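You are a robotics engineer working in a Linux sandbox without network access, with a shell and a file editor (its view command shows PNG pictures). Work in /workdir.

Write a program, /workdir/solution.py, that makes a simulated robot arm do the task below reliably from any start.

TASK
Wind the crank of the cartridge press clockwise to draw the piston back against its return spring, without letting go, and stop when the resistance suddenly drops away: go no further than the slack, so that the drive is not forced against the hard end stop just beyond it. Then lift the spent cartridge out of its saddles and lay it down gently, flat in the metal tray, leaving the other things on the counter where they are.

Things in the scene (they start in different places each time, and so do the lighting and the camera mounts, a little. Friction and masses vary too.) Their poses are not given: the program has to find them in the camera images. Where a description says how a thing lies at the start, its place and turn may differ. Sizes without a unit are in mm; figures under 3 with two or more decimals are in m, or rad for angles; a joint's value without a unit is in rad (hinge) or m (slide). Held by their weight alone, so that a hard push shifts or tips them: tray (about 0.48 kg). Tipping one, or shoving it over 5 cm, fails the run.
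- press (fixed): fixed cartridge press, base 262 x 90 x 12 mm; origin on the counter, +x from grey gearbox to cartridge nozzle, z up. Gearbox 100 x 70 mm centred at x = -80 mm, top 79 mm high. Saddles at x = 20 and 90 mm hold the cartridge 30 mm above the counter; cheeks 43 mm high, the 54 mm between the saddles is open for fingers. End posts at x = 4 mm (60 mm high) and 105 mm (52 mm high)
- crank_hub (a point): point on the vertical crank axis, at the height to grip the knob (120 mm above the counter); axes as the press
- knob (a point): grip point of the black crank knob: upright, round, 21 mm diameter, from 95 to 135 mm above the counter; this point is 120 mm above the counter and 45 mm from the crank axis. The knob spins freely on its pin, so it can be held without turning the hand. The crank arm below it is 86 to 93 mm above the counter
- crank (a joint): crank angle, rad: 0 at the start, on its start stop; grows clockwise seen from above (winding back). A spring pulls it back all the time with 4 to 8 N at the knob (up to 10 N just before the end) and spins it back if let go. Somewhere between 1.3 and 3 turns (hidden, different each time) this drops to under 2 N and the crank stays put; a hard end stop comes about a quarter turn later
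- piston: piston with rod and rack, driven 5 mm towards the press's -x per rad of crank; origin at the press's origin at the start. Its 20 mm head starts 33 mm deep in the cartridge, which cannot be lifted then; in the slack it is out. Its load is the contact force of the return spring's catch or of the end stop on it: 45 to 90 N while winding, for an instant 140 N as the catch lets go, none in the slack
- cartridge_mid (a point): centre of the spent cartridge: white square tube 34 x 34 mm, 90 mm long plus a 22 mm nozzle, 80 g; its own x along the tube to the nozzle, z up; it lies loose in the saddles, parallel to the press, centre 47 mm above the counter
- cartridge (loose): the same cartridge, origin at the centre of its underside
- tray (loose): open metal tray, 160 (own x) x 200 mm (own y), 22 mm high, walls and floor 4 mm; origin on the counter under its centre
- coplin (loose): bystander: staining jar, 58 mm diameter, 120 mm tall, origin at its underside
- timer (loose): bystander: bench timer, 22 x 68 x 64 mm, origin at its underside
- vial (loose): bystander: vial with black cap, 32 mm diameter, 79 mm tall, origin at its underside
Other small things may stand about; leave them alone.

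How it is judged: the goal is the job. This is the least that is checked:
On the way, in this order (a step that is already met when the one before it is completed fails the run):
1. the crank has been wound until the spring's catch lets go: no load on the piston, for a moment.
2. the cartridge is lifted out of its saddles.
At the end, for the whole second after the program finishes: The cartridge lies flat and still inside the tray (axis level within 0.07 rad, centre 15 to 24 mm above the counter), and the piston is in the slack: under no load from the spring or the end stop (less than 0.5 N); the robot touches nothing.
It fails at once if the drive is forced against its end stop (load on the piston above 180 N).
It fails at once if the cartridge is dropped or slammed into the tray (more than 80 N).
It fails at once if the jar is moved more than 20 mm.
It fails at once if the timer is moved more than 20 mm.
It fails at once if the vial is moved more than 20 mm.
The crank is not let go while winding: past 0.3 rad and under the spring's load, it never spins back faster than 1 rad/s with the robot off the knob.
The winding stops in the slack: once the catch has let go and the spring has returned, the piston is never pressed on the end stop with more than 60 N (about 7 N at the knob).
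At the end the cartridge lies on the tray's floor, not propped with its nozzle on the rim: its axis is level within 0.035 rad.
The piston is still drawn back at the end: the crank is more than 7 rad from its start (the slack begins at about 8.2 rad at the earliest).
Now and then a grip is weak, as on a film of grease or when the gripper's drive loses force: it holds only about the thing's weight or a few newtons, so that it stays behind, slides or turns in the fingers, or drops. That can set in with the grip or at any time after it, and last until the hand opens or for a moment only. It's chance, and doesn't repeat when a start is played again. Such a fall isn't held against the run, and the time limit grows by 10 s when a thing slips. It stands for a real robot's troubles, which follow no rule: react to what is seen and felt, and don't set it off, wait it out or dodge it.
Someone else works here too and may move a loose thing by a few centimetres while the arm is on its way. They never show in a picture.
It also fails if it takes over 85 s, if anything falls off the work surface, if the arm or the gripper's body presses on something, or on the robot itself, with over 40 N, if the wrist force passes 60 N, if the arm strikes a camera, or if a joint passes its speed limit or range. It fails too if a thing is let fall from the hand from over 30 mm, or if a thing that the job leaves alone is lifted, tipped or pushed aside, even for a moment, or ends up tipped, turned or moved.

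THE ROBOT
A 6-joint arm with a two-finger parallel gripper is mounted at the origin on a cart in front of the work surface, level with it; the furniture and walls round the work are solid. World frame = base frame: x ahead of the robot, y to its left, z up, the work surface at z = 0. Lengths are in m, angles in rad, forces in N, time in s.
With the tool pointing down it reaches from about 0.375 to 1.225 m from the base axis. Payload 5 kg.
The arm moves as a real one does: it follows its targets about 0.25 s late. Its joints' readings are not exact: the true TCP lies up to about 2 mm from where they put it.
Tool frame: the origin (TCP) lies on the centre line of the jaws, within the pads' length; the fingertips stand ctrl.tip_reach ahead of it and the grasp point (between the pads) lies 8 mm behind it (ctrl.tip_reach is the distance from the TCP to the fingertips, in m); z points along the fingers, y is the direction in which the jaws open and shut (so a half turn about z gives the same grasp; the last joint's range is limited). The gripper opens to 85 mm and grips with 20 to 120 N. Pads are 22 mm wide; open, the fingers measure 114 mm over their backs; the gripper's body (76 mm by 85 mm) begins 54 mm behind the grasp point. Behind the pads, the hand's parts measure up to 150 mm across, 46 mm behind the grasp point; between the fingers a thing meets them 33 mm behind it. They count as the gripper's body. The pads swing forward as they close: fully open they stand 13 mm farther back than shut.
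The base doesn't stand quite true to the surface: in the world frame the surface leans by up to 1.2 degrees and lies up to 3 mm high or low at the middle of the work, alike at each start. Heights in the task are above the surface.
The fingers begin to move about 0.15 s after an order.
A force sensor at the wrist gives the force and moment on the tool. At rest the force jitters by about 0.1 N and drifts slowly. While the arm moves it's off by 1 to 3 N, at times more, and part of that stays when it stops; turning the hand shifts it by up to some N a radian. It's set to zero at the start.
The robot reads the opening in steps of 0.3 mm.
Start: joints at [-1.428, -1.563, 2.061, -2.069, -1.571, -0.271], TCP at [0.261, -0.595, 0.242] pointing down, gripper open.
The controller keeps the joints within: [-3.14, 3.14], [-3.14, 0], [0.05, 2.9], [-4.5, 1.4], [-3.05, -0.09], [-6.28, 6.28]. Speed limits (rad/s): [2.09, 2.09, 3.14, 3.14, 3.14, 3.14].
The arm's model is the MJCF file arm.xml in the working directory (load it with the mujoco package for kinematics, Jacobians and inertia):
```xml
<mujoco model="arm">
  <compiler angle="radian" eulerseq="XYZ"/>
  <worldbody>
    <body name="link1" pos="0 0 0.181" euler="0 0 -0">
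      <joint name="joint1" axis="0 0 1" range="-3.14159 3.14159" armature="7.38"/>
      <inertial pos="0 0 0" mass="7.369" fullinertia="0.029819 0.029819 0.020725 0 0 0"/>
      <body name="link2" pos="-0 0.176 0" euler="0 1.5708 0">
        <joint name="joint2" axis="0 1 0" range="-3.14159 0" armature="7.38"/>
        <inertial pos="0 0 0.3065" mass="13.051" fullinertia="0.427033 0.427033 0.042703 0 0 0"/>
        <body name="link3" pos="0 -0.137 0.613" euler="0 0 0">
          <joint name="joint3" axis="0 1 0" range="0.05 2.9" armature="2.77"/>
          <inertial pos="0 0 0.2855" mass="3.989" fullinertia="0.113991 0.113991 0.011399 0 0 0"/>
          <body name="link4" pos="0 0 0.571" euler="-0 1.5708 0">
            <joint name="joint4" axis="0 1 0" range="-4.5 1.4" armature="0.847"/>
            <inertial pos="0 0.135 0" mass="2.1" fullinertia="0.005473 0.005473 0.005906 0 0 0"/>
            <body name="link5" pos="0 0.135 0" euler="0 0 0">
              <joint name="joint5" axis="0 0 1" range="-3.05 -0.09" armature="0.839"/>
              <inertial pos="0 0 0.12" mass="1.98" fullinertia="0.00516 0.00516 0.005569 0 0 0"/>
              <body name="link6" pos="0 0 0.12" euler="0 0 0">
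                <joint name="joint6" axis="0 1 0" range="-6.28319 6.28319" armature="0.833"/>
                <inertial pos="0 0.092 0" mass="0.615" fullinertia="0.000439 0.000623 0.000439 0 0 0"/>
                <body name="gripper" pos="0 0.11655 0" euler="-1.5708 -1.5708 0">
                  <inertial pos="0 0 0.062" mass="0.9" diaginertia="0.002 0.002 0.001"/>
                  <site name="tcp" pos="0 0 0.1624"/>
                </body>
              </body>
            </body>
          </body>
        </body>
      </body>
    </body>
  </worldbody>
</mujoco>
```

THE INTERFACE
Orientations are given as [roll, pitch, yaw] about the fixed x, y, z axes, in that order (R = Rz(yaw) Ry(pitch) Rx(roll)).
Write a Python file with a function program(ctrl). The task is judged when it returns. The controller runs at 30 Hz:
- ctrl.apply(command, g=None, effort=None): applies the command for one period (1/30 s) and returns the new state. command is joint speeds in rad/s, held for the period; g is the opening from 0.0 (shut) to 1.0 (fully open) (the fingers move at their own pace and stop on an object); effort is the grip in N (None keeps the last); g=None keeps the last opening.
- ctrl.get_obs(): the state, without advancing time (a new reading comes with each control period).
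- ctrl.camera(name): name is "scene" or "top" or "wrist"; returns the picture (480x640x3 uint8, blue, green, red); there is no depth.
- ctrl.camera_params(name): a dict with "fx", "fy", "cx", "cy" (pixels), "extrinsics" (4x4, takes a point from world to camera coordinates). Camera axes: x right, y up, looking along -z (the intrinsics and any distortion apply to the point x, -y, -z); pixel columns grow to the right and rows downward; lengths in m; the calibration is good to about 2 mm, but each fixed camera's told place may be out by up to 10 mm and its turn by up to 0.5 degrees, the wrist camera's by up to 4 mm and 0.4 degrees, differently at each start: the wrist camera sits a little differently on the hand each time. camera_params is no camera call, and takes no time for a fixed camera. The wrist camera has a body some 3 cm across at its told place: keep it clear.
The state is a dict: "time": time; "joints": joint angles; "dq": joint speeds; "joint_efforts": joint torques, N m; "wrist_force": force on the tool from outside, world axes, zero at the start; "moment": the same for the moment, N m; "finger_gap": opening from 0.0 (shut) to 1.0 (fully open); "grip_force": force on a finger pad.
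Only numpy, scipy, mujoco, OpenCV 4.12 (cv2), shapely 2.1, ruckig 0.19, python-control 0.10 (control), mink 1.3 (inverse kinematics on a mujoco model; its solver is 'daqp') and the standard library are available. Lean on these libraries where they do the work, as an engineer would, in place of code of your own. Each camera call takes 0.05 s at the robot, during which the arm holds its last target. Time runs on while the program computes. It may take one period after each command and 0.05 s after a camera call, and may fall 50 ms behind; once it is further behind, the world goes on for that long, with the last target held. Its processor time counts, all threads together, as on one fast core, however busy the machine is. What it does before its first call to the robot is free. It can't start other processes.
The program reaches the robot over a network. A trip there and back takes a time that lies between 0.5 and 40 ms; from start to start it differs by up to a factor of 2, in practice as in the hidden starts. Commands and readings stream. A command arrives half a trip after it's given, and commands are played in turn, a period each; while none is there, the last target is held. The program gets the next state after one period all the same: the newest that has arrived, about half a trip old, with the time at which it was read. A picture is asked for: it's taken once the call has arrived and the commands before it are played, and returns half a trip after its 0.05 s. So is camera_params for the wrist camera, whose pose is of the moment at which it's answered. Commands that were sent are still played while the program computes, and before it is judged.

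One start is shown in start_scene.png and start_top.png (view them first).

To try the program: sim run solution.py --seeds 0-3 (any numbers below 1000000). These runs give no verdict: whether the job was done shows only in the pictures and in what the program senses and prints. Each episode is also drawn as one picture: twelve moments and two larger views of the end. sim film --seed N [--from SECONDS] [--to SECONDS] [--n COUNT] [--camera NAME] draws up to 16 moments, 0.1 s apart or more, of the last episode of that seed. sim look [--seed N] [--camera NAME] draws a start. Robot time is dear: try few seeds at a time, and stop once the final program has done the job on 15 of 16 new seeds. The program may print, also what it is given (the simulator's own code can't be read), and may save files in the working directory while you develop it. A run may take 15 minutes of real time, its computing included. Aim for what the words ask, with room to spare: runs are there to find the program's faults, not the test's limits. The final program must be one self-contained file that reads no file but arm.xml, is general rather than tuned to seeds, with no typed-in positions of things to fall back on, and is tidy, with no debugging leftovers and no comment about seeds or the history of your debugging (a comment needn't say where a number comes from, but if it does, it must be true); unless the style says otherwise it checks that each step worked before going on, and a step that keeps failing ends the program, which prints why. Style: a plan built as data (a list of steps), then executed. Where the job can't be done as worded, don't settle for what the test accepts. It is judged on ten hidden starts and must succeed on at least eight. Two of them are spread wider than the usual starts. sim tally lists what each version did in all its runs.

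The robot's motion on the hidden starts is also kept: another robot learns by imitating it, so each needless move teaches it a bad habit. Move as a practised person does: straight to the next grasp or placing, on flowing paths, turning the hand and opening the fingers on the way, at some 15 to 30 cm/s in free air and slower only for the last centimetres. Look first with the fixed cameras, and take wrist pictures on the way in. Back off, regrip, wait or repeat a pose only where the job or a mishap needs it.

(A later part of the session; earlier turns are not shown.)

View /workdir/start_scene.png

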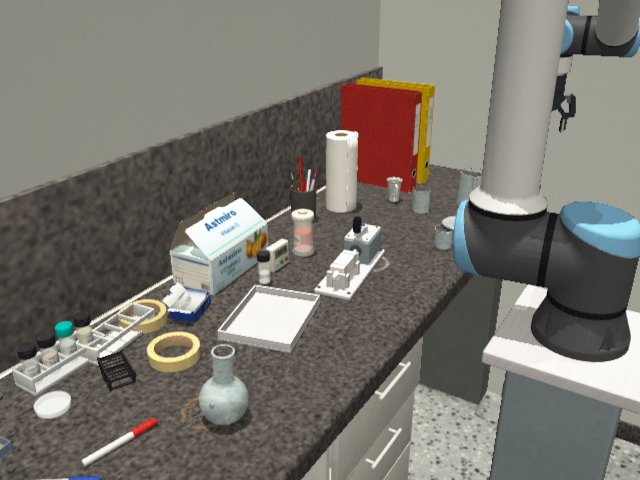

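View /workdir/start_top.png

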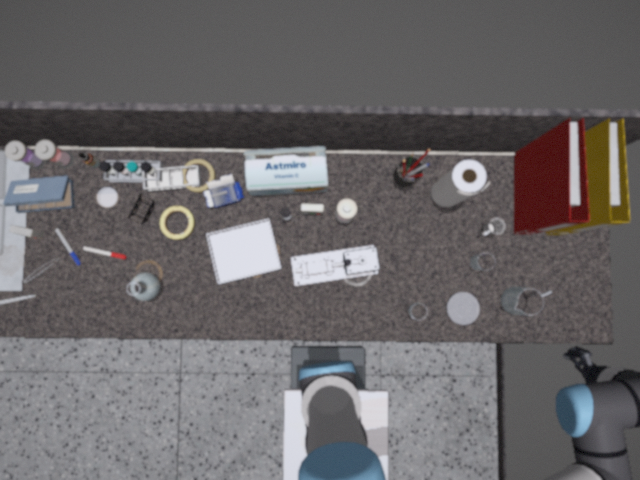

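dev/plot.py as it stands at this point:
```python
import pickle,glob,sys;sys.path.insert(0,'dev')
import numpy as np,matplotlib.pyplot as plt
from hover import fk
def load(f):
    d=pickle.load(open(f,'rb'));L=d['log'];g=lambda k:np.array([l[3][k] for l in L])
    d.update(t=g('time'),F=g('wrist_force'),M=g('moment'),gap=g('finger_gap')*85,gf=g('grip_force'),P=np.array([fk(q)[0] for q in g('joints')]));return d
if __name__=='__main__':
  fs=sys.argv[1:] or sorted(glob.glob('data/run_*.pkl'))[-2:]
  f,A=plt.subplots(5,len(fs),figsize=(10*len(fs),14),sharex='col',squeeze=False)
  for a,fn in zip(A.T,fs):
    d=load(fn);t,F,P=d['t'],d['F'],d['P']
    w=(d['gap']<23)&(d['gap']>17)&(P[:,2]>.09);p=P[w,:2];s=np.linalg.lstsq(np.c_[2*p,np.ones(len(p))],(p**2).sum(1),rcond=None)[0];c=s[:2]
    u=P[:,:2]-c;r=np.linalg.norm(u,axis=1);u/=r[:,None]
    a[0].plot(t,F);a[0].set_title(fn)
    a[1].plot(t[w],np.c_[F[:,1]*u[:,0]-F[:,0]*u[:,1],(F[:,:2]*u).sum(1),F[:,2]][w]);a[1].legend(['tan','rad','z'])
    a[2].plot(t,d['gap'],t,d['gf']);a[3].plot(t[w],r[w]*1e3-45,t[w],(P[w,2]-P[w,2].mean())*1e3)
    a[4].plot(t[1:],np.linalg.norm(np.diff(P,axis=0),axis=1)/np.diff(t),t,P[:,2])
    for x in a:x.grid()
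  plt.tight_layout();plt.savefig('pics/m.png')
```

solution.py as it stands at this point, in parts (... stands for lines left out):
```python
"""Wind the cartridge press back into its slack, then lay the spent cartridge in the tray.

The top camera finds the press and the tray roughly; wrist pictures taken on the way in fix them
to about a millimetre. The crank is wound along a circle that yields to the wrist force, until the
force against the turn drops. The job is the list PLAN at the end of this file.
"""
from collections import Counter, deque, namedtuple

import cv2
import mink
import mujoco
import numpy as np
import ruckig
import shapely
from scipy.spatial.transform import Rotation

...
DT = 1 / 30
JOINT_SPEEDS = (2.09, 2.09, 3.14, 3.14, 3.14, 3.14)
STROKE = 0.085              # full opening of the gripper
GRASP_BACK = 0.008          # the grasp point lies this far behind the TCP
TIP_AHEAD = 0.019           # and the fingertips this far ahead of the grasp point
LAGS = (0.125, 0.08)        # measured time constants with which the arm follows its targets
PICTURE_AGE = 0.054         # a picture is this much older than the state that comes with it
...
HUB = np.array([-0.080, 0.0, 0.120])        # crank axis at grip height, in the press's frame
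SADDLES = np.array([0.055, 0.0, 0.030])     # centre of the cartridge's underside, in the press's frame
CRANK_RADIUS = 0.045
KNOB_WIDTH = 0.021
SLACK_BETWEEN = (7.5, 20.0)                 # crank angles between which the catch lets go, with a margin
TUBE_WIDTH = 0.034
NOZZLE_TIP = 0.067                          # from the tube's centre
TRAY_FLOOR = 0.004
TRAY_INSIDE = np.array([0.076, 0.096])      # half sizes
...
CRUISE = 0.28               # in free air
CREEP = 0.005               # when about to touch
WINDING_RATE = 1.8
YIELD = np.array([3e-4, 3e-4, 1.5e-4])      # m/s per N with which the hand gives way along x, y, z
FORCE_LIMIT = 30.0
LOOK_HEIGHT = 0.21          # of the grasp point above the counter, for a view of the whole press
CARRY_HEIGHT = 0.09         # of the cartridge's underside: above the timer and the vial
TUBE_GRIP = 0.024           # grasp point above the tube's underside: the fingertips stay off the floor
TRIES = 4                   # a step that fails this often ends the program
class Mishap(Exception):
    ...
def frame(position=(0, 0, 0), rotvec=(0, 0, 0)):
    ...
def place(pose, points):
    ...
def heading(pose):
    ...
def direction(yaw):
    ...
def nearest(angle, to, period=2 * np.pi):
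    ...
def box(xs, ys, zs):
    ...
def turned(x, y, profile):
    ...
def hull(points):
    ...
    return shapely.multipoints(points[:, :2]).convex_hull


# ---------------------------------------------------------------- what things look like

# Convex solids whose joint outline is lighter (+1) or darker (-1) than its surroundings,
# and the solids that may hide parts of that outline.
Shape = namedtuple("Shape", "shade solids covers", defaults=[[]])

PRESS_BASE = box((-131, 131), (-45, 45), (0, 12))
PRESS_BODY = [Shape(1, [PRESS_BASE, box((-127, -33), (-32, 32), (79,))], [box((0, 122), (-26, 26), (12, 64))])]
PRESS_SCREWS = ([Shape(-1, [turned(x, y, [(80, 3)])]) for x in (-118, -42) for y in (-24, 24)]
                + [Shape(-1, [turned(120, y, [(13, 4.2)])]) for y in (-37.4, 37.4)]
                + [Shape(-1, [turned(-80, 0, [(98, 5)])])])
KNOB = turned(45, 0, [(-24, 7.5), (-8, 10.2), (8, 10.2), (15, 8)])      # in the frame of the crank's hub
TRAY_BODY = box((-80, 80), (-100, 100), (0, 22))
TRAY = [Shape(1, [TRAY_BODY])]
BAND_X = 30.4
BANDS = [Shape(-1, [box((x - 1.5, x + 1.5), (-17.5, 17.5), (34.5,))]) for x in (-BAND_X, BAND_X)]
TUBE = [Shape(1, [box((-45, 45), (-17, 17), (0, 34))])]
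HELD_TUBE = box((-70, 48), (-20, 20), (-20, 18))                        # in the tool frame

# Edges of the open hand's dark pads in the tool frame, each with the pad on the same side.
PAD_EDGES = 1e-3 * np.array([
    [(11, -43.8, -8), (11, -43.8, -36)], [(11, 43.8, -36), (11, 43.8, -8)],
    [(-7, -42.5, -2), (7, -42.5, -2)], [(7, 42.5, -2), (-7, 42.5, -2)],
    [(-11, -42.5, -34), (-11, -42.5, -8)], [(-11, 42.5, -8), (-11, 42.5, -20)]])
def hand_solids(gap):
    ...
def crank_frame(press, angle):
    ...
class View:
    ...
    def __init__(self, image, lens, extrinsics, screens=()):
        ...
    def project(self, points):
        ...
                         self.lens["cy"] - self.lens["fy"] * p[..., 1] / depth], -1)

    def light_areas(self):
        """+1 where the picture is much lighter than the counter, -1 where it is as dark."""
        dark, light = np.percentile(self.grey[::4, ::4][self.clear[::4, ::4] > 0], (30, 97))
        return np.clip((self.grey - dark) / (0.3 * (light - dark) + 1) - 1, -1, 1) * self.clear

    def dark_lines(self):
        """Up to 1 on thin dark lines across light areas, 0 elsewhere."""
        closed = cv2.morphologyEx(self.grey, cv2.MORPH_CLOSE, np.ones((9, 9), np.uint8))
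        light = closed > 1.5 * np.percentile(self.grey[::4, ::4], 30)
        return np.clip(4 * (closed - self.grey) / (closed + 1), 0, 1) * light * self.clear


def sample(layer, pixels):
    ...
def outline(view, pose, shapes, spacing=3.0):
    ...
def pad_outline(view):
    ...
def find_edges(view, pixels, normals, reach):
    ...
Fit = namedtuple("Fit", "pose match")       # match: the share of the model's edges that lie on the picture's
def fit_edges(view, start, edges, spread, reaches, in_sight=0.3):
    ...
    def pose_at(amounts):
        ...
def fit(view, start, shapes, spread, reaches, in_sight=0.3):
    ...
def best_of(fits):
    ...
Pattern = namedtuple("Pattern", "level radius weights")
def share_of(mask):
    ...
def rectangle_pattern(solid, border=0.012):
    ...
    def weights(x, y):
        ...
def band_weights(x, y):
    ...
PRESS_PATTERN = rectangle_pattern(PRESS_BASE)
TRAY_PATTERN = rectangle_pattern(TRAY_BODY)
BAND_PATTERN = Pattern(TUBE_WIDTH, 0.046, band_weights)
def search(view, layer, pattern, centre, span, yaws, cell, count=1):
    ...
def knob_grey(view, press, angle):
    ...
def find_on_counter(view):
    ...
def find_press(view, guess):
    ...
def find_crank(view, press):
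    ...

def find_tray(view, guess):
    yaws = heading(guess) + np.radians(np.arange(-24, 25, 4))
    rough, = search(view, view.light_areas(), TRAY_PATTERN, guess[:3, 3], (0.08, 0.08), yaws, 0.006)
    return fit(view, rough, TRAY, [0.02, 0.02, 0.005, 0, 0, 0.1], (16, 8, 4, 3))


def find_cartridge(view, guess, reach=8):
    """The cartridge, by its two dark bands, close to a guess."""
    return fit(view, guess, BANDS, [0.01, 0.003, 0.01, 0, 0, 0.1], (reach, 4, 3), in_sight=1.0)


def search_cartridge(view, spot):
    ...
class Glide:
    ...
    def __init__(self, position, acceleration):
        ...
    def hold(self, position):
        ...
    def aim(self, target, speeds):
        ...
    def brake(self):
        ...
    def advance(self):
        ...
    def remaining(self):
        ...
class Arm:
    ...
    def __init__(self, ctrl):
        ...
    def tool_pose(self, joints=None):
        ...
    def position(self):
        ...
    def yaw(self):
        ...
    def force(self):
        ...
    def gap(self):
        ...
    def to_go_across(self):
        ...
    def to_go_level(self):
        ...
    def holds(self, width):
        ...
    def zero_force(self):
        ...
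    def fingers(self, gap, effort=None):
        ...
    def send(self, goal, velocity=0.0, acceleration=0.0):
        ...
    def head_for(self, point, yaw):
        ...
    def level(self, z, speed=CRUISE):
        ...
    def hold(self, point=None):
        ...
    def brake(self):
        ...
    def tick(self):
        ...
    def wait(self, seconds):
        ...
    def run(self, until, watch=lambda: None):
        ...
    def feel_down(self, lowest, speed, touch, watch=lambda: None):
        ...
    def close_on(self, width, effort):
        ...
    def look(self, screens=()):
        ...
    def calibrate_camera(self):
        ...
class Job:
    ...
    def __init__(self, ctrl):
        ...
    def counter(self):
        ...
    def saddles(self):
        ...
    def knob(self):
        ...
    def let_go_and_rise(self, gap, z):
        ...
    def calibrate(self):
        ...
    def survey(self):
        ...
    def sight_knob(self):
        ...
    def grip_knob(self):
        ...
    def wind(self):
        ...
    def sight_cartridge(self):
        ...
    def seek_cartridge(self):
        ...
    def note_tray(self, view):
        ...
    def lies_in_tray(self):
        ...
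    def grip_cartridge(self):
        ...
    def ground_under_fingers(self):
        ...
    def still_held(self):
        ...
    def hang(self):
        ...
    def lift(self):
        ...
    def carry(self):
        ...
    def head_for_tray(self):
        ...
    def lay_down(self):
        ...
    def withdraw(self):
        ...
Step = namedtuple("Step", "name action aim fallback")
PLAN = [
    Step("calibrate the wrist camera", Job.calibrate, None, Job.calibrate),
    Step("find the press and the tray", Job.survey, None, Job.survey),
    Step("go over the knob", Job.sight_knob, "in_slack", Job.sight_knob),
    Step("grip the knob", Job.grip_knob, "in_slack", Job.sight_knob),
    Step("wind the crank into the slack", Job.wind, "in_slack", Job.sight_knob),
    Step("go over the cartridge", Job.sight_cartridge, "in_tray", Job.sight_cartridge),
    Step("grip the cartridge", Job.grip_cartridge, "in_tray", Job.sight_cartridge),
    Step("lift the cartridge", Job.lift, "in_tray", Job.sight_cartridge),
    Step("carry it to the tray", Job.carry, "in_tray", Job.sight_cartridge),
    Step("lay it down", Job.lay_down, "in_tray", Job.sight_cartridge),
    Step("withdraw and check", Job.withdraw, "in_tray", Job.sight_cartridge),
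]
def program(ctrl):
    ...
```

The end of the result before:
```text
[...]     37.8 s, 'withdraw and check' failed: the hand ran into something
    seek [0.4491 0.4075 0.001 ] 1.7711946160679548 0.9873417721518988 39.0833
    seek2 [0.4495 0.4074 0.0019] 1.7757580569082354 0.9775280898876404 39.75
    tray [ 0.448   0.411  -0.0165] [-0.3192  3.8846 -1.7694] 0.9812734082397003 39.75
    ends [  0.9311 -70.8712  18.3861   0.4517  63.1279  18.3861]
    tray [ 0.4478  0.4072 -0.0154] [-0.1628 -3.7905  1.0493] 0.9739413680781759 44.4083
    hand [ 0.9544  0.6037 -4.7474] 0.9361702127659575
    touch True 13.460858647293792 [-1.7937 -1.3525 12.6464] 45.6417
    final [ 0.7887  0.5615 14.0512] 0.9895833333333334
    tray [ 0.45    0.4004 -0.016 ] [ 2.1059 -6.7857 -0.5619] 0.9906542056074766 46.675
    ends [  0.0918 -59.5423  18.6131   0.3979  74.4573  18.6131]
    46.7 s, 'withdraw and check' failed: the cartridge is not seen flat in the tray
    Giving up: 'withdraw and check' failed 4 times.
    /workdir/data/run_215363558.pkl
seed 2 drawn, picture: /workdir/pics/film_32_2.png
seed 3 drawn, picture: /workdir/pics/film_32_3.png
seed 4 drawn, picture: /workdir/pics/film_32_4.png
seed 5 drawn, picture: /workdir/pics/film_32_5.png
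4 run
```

```bash
cd /workdir; cat > dev/t11.py <<'E'
import pickle,glob,sys,time;sys.path.insert(0,'.')
import solution as S,numpy as np,cv2
np.set_printoptions(precision=4,suppress=True)
def over(im,v,pose,shapes,Z=1.5):
    big=cv2.resize(im,None,fx=Z,fy=Z,interpolation=cv2.INTER_CUBIC)
    for u in v.project(S.place(pose,S.outline(v,pose,shapes,8)[0])): cv2.circle(big,tuple(np.round((u+.5)*Z-.5).astype(int)),1,(0,0,255),-1)
    return big
if __name__=='__main__':
  out=[]
  for rf,t,idx in(('215368934',(.511,.326,.08),(5,6)),('215377533',(.4985,.3617,3.05),(4,5)),('215363558',(.4586,.4038,.19),(4,5))):
    V=pickle.load(open('data/run_%s.pkl'%rf,'rb'))['views']
    for i in idx:
        a,k,o=V[i];v=S.View(*a,**k);f=S.find_tray(v,S.frame((t[0],t[1],-.006),(0,0,t[2])));print(f.pose[:3,3],f.match);out.append(over(a[0],v,f.pose,S.TRAY))
  cv2.imwrite('pics/m.png',np.vstack([np.hstack(out[i:i+2]) for i in(0,2,4)]))
E
python dev/t11.py
```

View /workdir/pics/m.png

```text
[ 0.5078  0.3266 -0.0129] 0.5682539682539682
[ 0.522   0.3185 -0.0106] 0.5192878338278932
[ 0.4935  0.3628 -0.0009] 0.9793388429752066
[ 0.4889  0.3615 -0.0167] 0.8190184049079755
[ 0.4586  0.4038 -0.0114] 0.9879032258064516
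[ 0.4496  0.401  -0.0149] 0.9861111111111112
```

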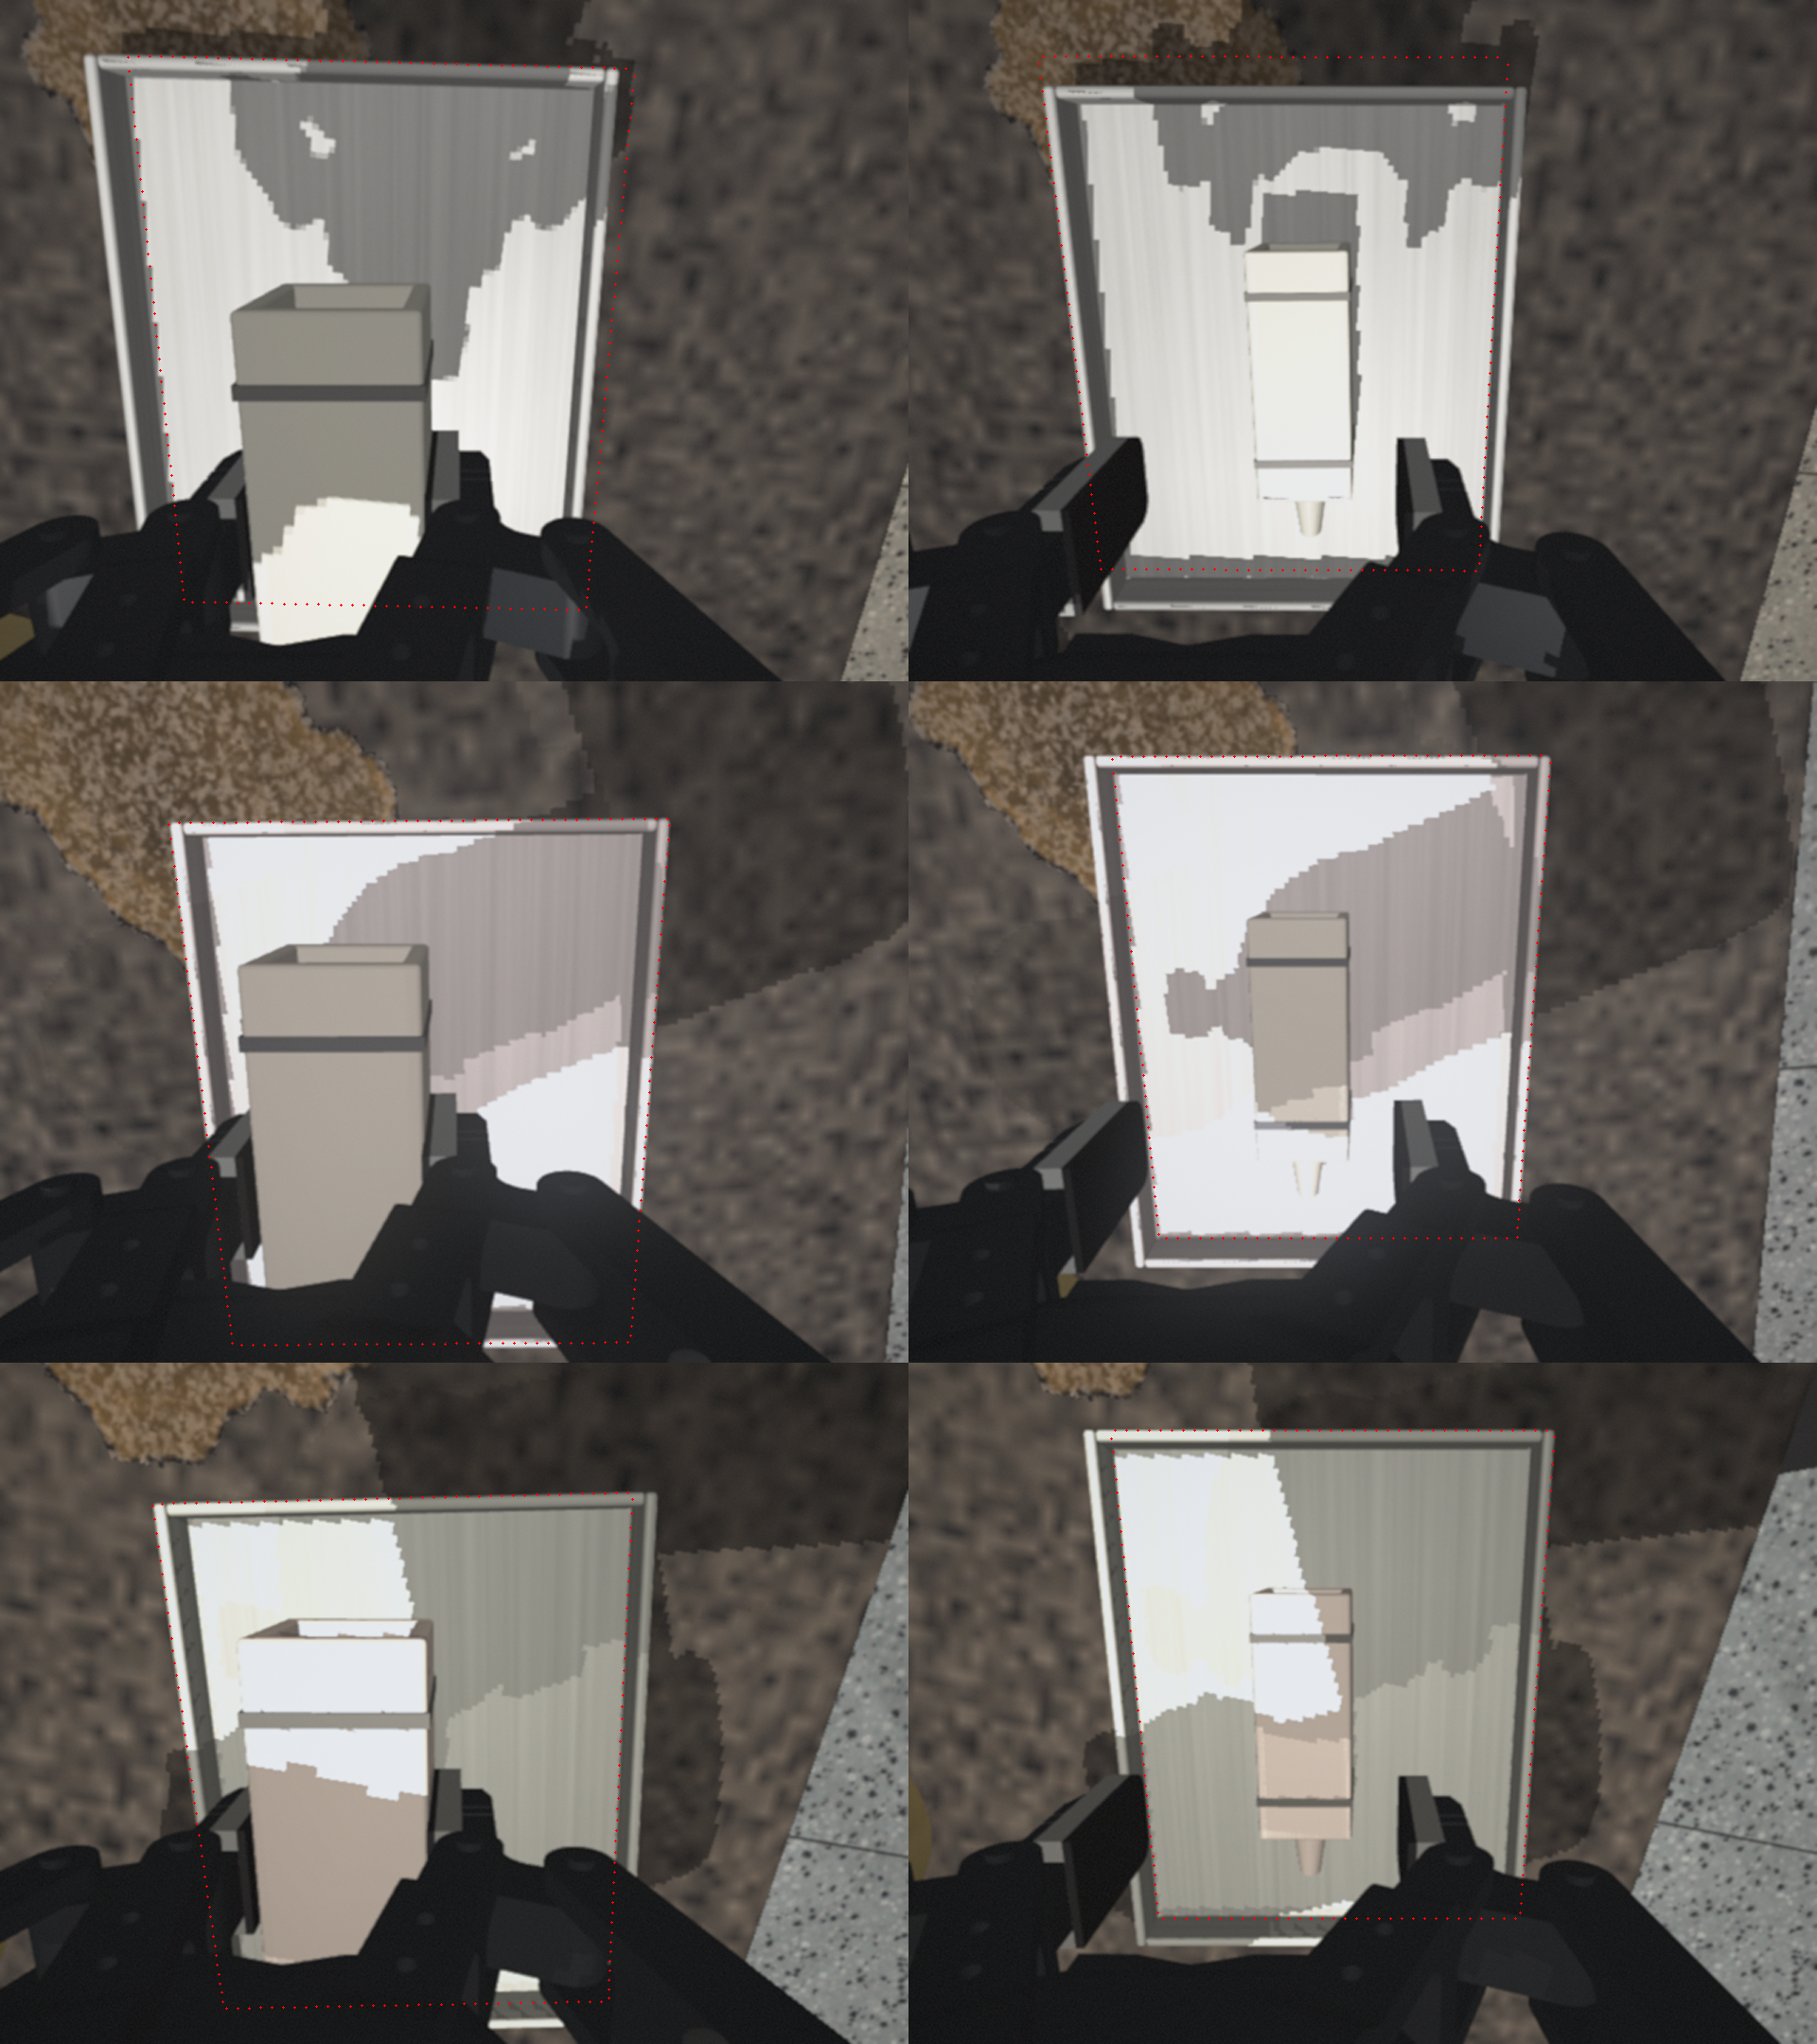

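```bash
cd /workdir; python - <<'E'
s=open('solution.py').read()
s=s.replace('''TRAY = [Shape(1, [TRAY_BODY])]
''','''TRAY = [Shape(1, [TRAY_BODY])]
TRAY_RIM = TRAY + [Shape(-1, [box((-75.5, 75.5), (-95.5, 95.5), (21,))])]
''')
s=s.replace('''    def dark_lines(self):''','''    def silhouettes(self):
        """The same view with shadows on light things and narrow dark gaps in them filled in."""
        view = copy(self)
        counter = np.percentile(self.grey[::4, ::4][self.clear[::4, ::4] > 0], 40)
        view.grey = cv2.morphologyEx(np.minimum(self.grey, 2 * counter), cv2.MORPH_CLOSE, np.ones((31, 31), np.uint8))
        return view

    def dark_lines(self):''')
s=s.replace("namedtuple\n\n","namedtuple\nfrom copy import copy\n\n",1)
a=s.index("    rough, = search(view, view.light_areas(), TRAY_PATTERN");b=s.index("def find_cartridge")
s=s[:a]+'''    filled = view.silhouettes()
    rough, = search(filled, filled.light_areas(), TRAY_PATTERN, guess[:3, 3], (0.08, 0.08), yaws, 0.005)
    rough = fit(filled, rough, TRAY, [0.02, 0.02, 0.005, 0, 0, 0.1], (16, 10, 5)).pose
    return fit(view, rough, TRAY_RIM, [0.01, 0.01, 0.01, 0, 0, 0.05], (5, 3, 3))


'''+s[b:]
open('solution.py','w').write(s)
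E
cat > dev/t12.py <<'E'
import sys;sys.path.insert(0,'dev')
from t11 import *
rng=np.random.default_rng(0)
for rf,t,i0 in(('214870579',(.4936,.3055,2.95),4),('214873610',(.4884,.328,-.04),4),('215368934',(.515,.326,.08),4),('215334228',(.434,.39,.28),4),('215377533',(.4935,.3617,3.05),4),('215363558',(.4586,.4038,.19),4)):
    V=pickle.load(open('data/run_%s.pkl'%rf,'rb'))['views'];print(rf)
    for a,k,o in V[i0:i0+8]:
        v=S.View(*a,**k);t0=time.time();fs=[S.find_tray(v,S.frame((t[0],t[1],-.006)+rng.normal(size=3)*[.02,.02,.002],(0,0,t[2]+rng.normal()*.1))) for _ in range(5)]
        P=np.array([f.pose[:3,3] for f in fs])*1e3;print(' %.1f'%o['time'],P.mean(0).round(1),np.ptp(P,axis=0).round(1),[round(float(f.match),2) for f in fs],round((time.time()-t0)/5,3))
E
python dev/t12.py; python dev/plot.py data/run_215377533.pkl data/run_215334228.pkl
```

View /workdir/pics/m.png

```text
214870579
 15.7 [493.5 305.5  -1.2] [0. 0. 0.] [0.54, 0.54, 0.54, 0.54, 0.54] 0.026
 18.4 [496.4 300.8   1. ] [0. 0. 0.] [0.51, 0.51, 0.51, 0.51, 0.51] 0.023
214873610
 18.9 [492.8 285.9 -11.7] [34.4 61.7 37.4] [0.08, 0.11, 0.28, 0.84, 0.15] 0.023
 21.6 [490.8 324.2   0.3] [0. 0. 0.] [0.51, 0.51, 0.51, 0.51, 0.51] 0.023
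215368934
 15.9 [515.3 329.6  -0.8] [0. 0. 0.] [0.52, 0.52, 0.52, 0.52, 0.52] 0.022
 16.0 [515.4 329.2  -0.8] [0. 0. 0.] [0.49, 0.5, 0.5, 0.5, 0.5] 0.022
 18.9 [516.3 328.8  -0.5] [0. 0. 0.] [0.51, 0.51, 0.51, 0.51, 0.51] 0.022
 19.8 [515.6 329.2   1. ] [0.1 0.  0.1] [0.57, 0.56, 0.57, 0.58, 0.58] 0.021
 20.4 [516.  329.9  -0.7] [0. 0. 0.] [0.51, 0.51, 0.51, 0.51, 0.51] 0.021
 25.3 [516.3 329.2   0.5] [0. 0. 0.] [0.51, 0.51, 0.5, 0.5, 0.5] 0.022
 27.8 [515.6 329.1   0.9] [0. 0. 0.] [0.57, 0.57, 0.57, 0.57, 0.57] 0.021
 28.4 [516.  329.9  -0.6] [0.  0.  0.1] [0.5, 0.5, 0.5, 0.5, 0.5] 0.022
215334228
 19.0 [434.3 390.5   0.8] [0. 0. 0.] [0.51, 0.51, 0.51, 0.51, 0.51] 0.022
 22.7 [434.2 391.5   1.3] [0. 0. 0.] [0.52, 0.52, 0.52, 0.52, 0.52] 0.02
 23.4 [434.  391.6   1.3] [0. 0. 0.] [0.5, 0.5, 0.5, 0.5, 0.5] 0.022
215377533
 15.9 [493.5 362.8  -0.8] [0. 0. 0.] [0.5, 0.51, 0.5, 0.51, 0.5] 0.022
 18.5 [493.4 363.6  -1. ] [0. 0. 0.] [0.5, 0.5, 0.49, 0.5, 0.49] 0.022
 19.4 [493.8 364.1   0.1] [0. 0. 0.] [0.64, 0.64, 0.65, 0.64, 0.64] 0.021
 20.0 [493.7 364.1   0.1] [0. 0. 0.] [0.52, 0.52, 0.52, 0.52, 0.51] 0.022
 24.8 [493.3 363.5  -1.1] [0. 0. 0.] [0.5, 0.5, 0.5, 0.5, 0.5] 0.023
 27.3 [493.4 363.5  -0.9] [0. 0. 0.] [0.5, 0.5, 0.5, 0.49, 0.49] 0.024
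 28.1 [493.8 364.    0.5] [0. 0. 0.] [0.66, 0.66, 0.66, 0.66, 0.66] 0.02
 28.8 [493.8 363.9   0.7] [0.  0.  0.1] [0.53, 0.54, 0.53, 0.53, 0.53] 0.022
215363558
 18.9 [453.5 403.5  -0.3] [0. 0. 0.] [0.52, 0.52, 0.52, 0.51, 0.52] 0.024
 21.9 [453.1 404.2  -0.2] [0. 0. 0.] [0.51, 0.51, 0.51, 0.51, 0.51] 0.022
 22.7 [453.1 404.4   0.6] [0. 0. 0.] [0.57, 0.57, 0.57, 0.57, 0.57] 0.021
 23.3 [453.  404.3   0.7] [0.  0.  0.1] [0.51, 0.52, 0.52, 0.52, 0.51] 0.022
 28.0 [453.1 404.    0.7] [0. 0. 0.] [0.51, 0.51, 0.51, 0.51, 0.51] 0.025
 30.3 [453.  404.1  -0.1] [0. 0. 0.] [0.52, 0.51, 0.51, 0.52, 0.51] 0.022
 31.1 [453.  404.3   0. ] [0. 0. 0.] [0.56, 0.56, 0.56, 0.56, 0.56] 0.022
 31.8 [452.9 404.5   0.5] [0. 0. 0.] [0.5, 0.5, 0.5, 0.5, 0.5] 0.021
```

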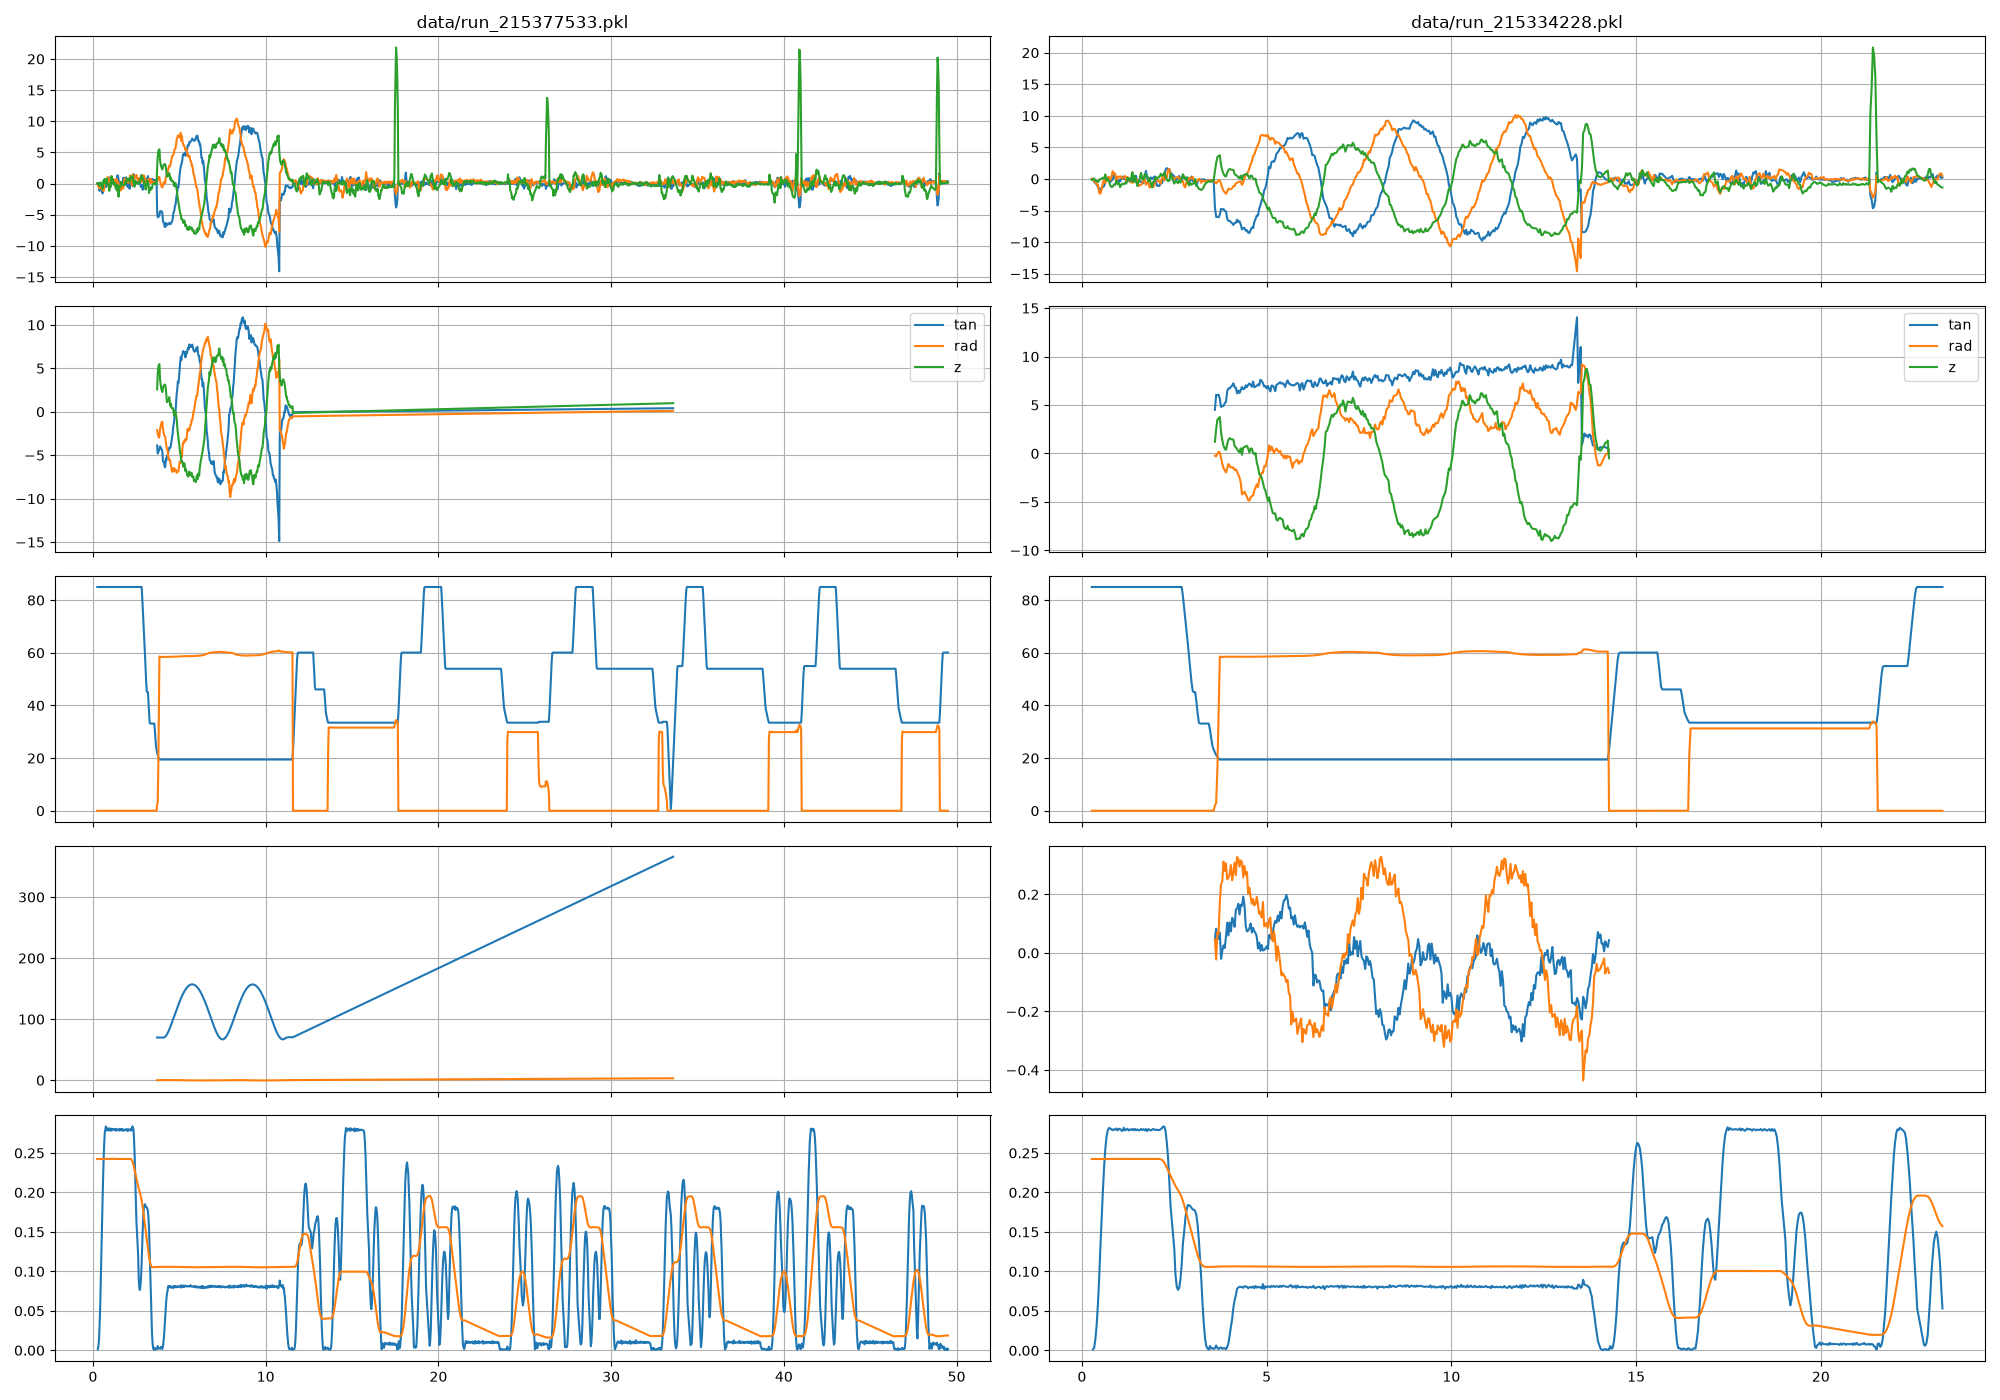

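```bash
cd /workdir; cat > dev/t13.py <<'E'
import sys;sys.path.insert(0,'dev')
from t11 import *
out=[]
for rf,t,i in(('214873610',(.4884,.328,-.04),4),('215368934',(.515,.326,.08),4)):
    a,k,o=pickle.load(open('data/run_%s.pkl'%rf,'rb'))['views'][i];v=S.View(*a,**k);g=S.frame((t[0],t[1],-.006),(0,0,t[2]));f=S.find_tray(v,g);print(f.match)
    fl=v.silhouettes();r,=S.search(fl,fl.light_areas(),S.TRAY_PATTERN,g[:3,3],(.08,.08),t[2]+np.radians(np.arange(-24,25,4)),.005)
    out.append(np.hstack([over(a[0],v,f.pose,S.TRAY_RIM),over(cv2.cvtColor((127+127*fl.light_areas()).astype('u1'),8),v,r,S.TRAY)]))
    for s in(1,-1):
        y=np.arange(66,85,1.);print(S.sample(v.grey,v.project(S.place(f.pose,np.c_[s*y,0*y-80,0*y+21]*1e-3))[None])[0].round())
cv2.imwrite('pics/m.png',np.vstack(out))
E
python dev/t13.py
```

View /workdir/pics/m.png

```text
0.13399503722084366
[ 97. 104. 110. 112. 106.  96.  92. 100.  92.  84.  82.  97. 106.  97.
  91.  85.  72.  65.  64.]
[0. 0. 0. 0. 0. 0. 0. 0. 0. 0. 0. 0. 0. 0. 0. 0. 0. 0. 0.]
0.5166959578207382
[210. 201. 133.  89.  77.  76.  75.  74.  75.  77.  92. 161. 202. 206.
 158.  82.  82.  80.  76.]
[124. 127. 127. 127. 127. 126. 125. 105.  77.  78.  84. 114. 127. 123.
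 102.  81.  81.  83.  80.]
```

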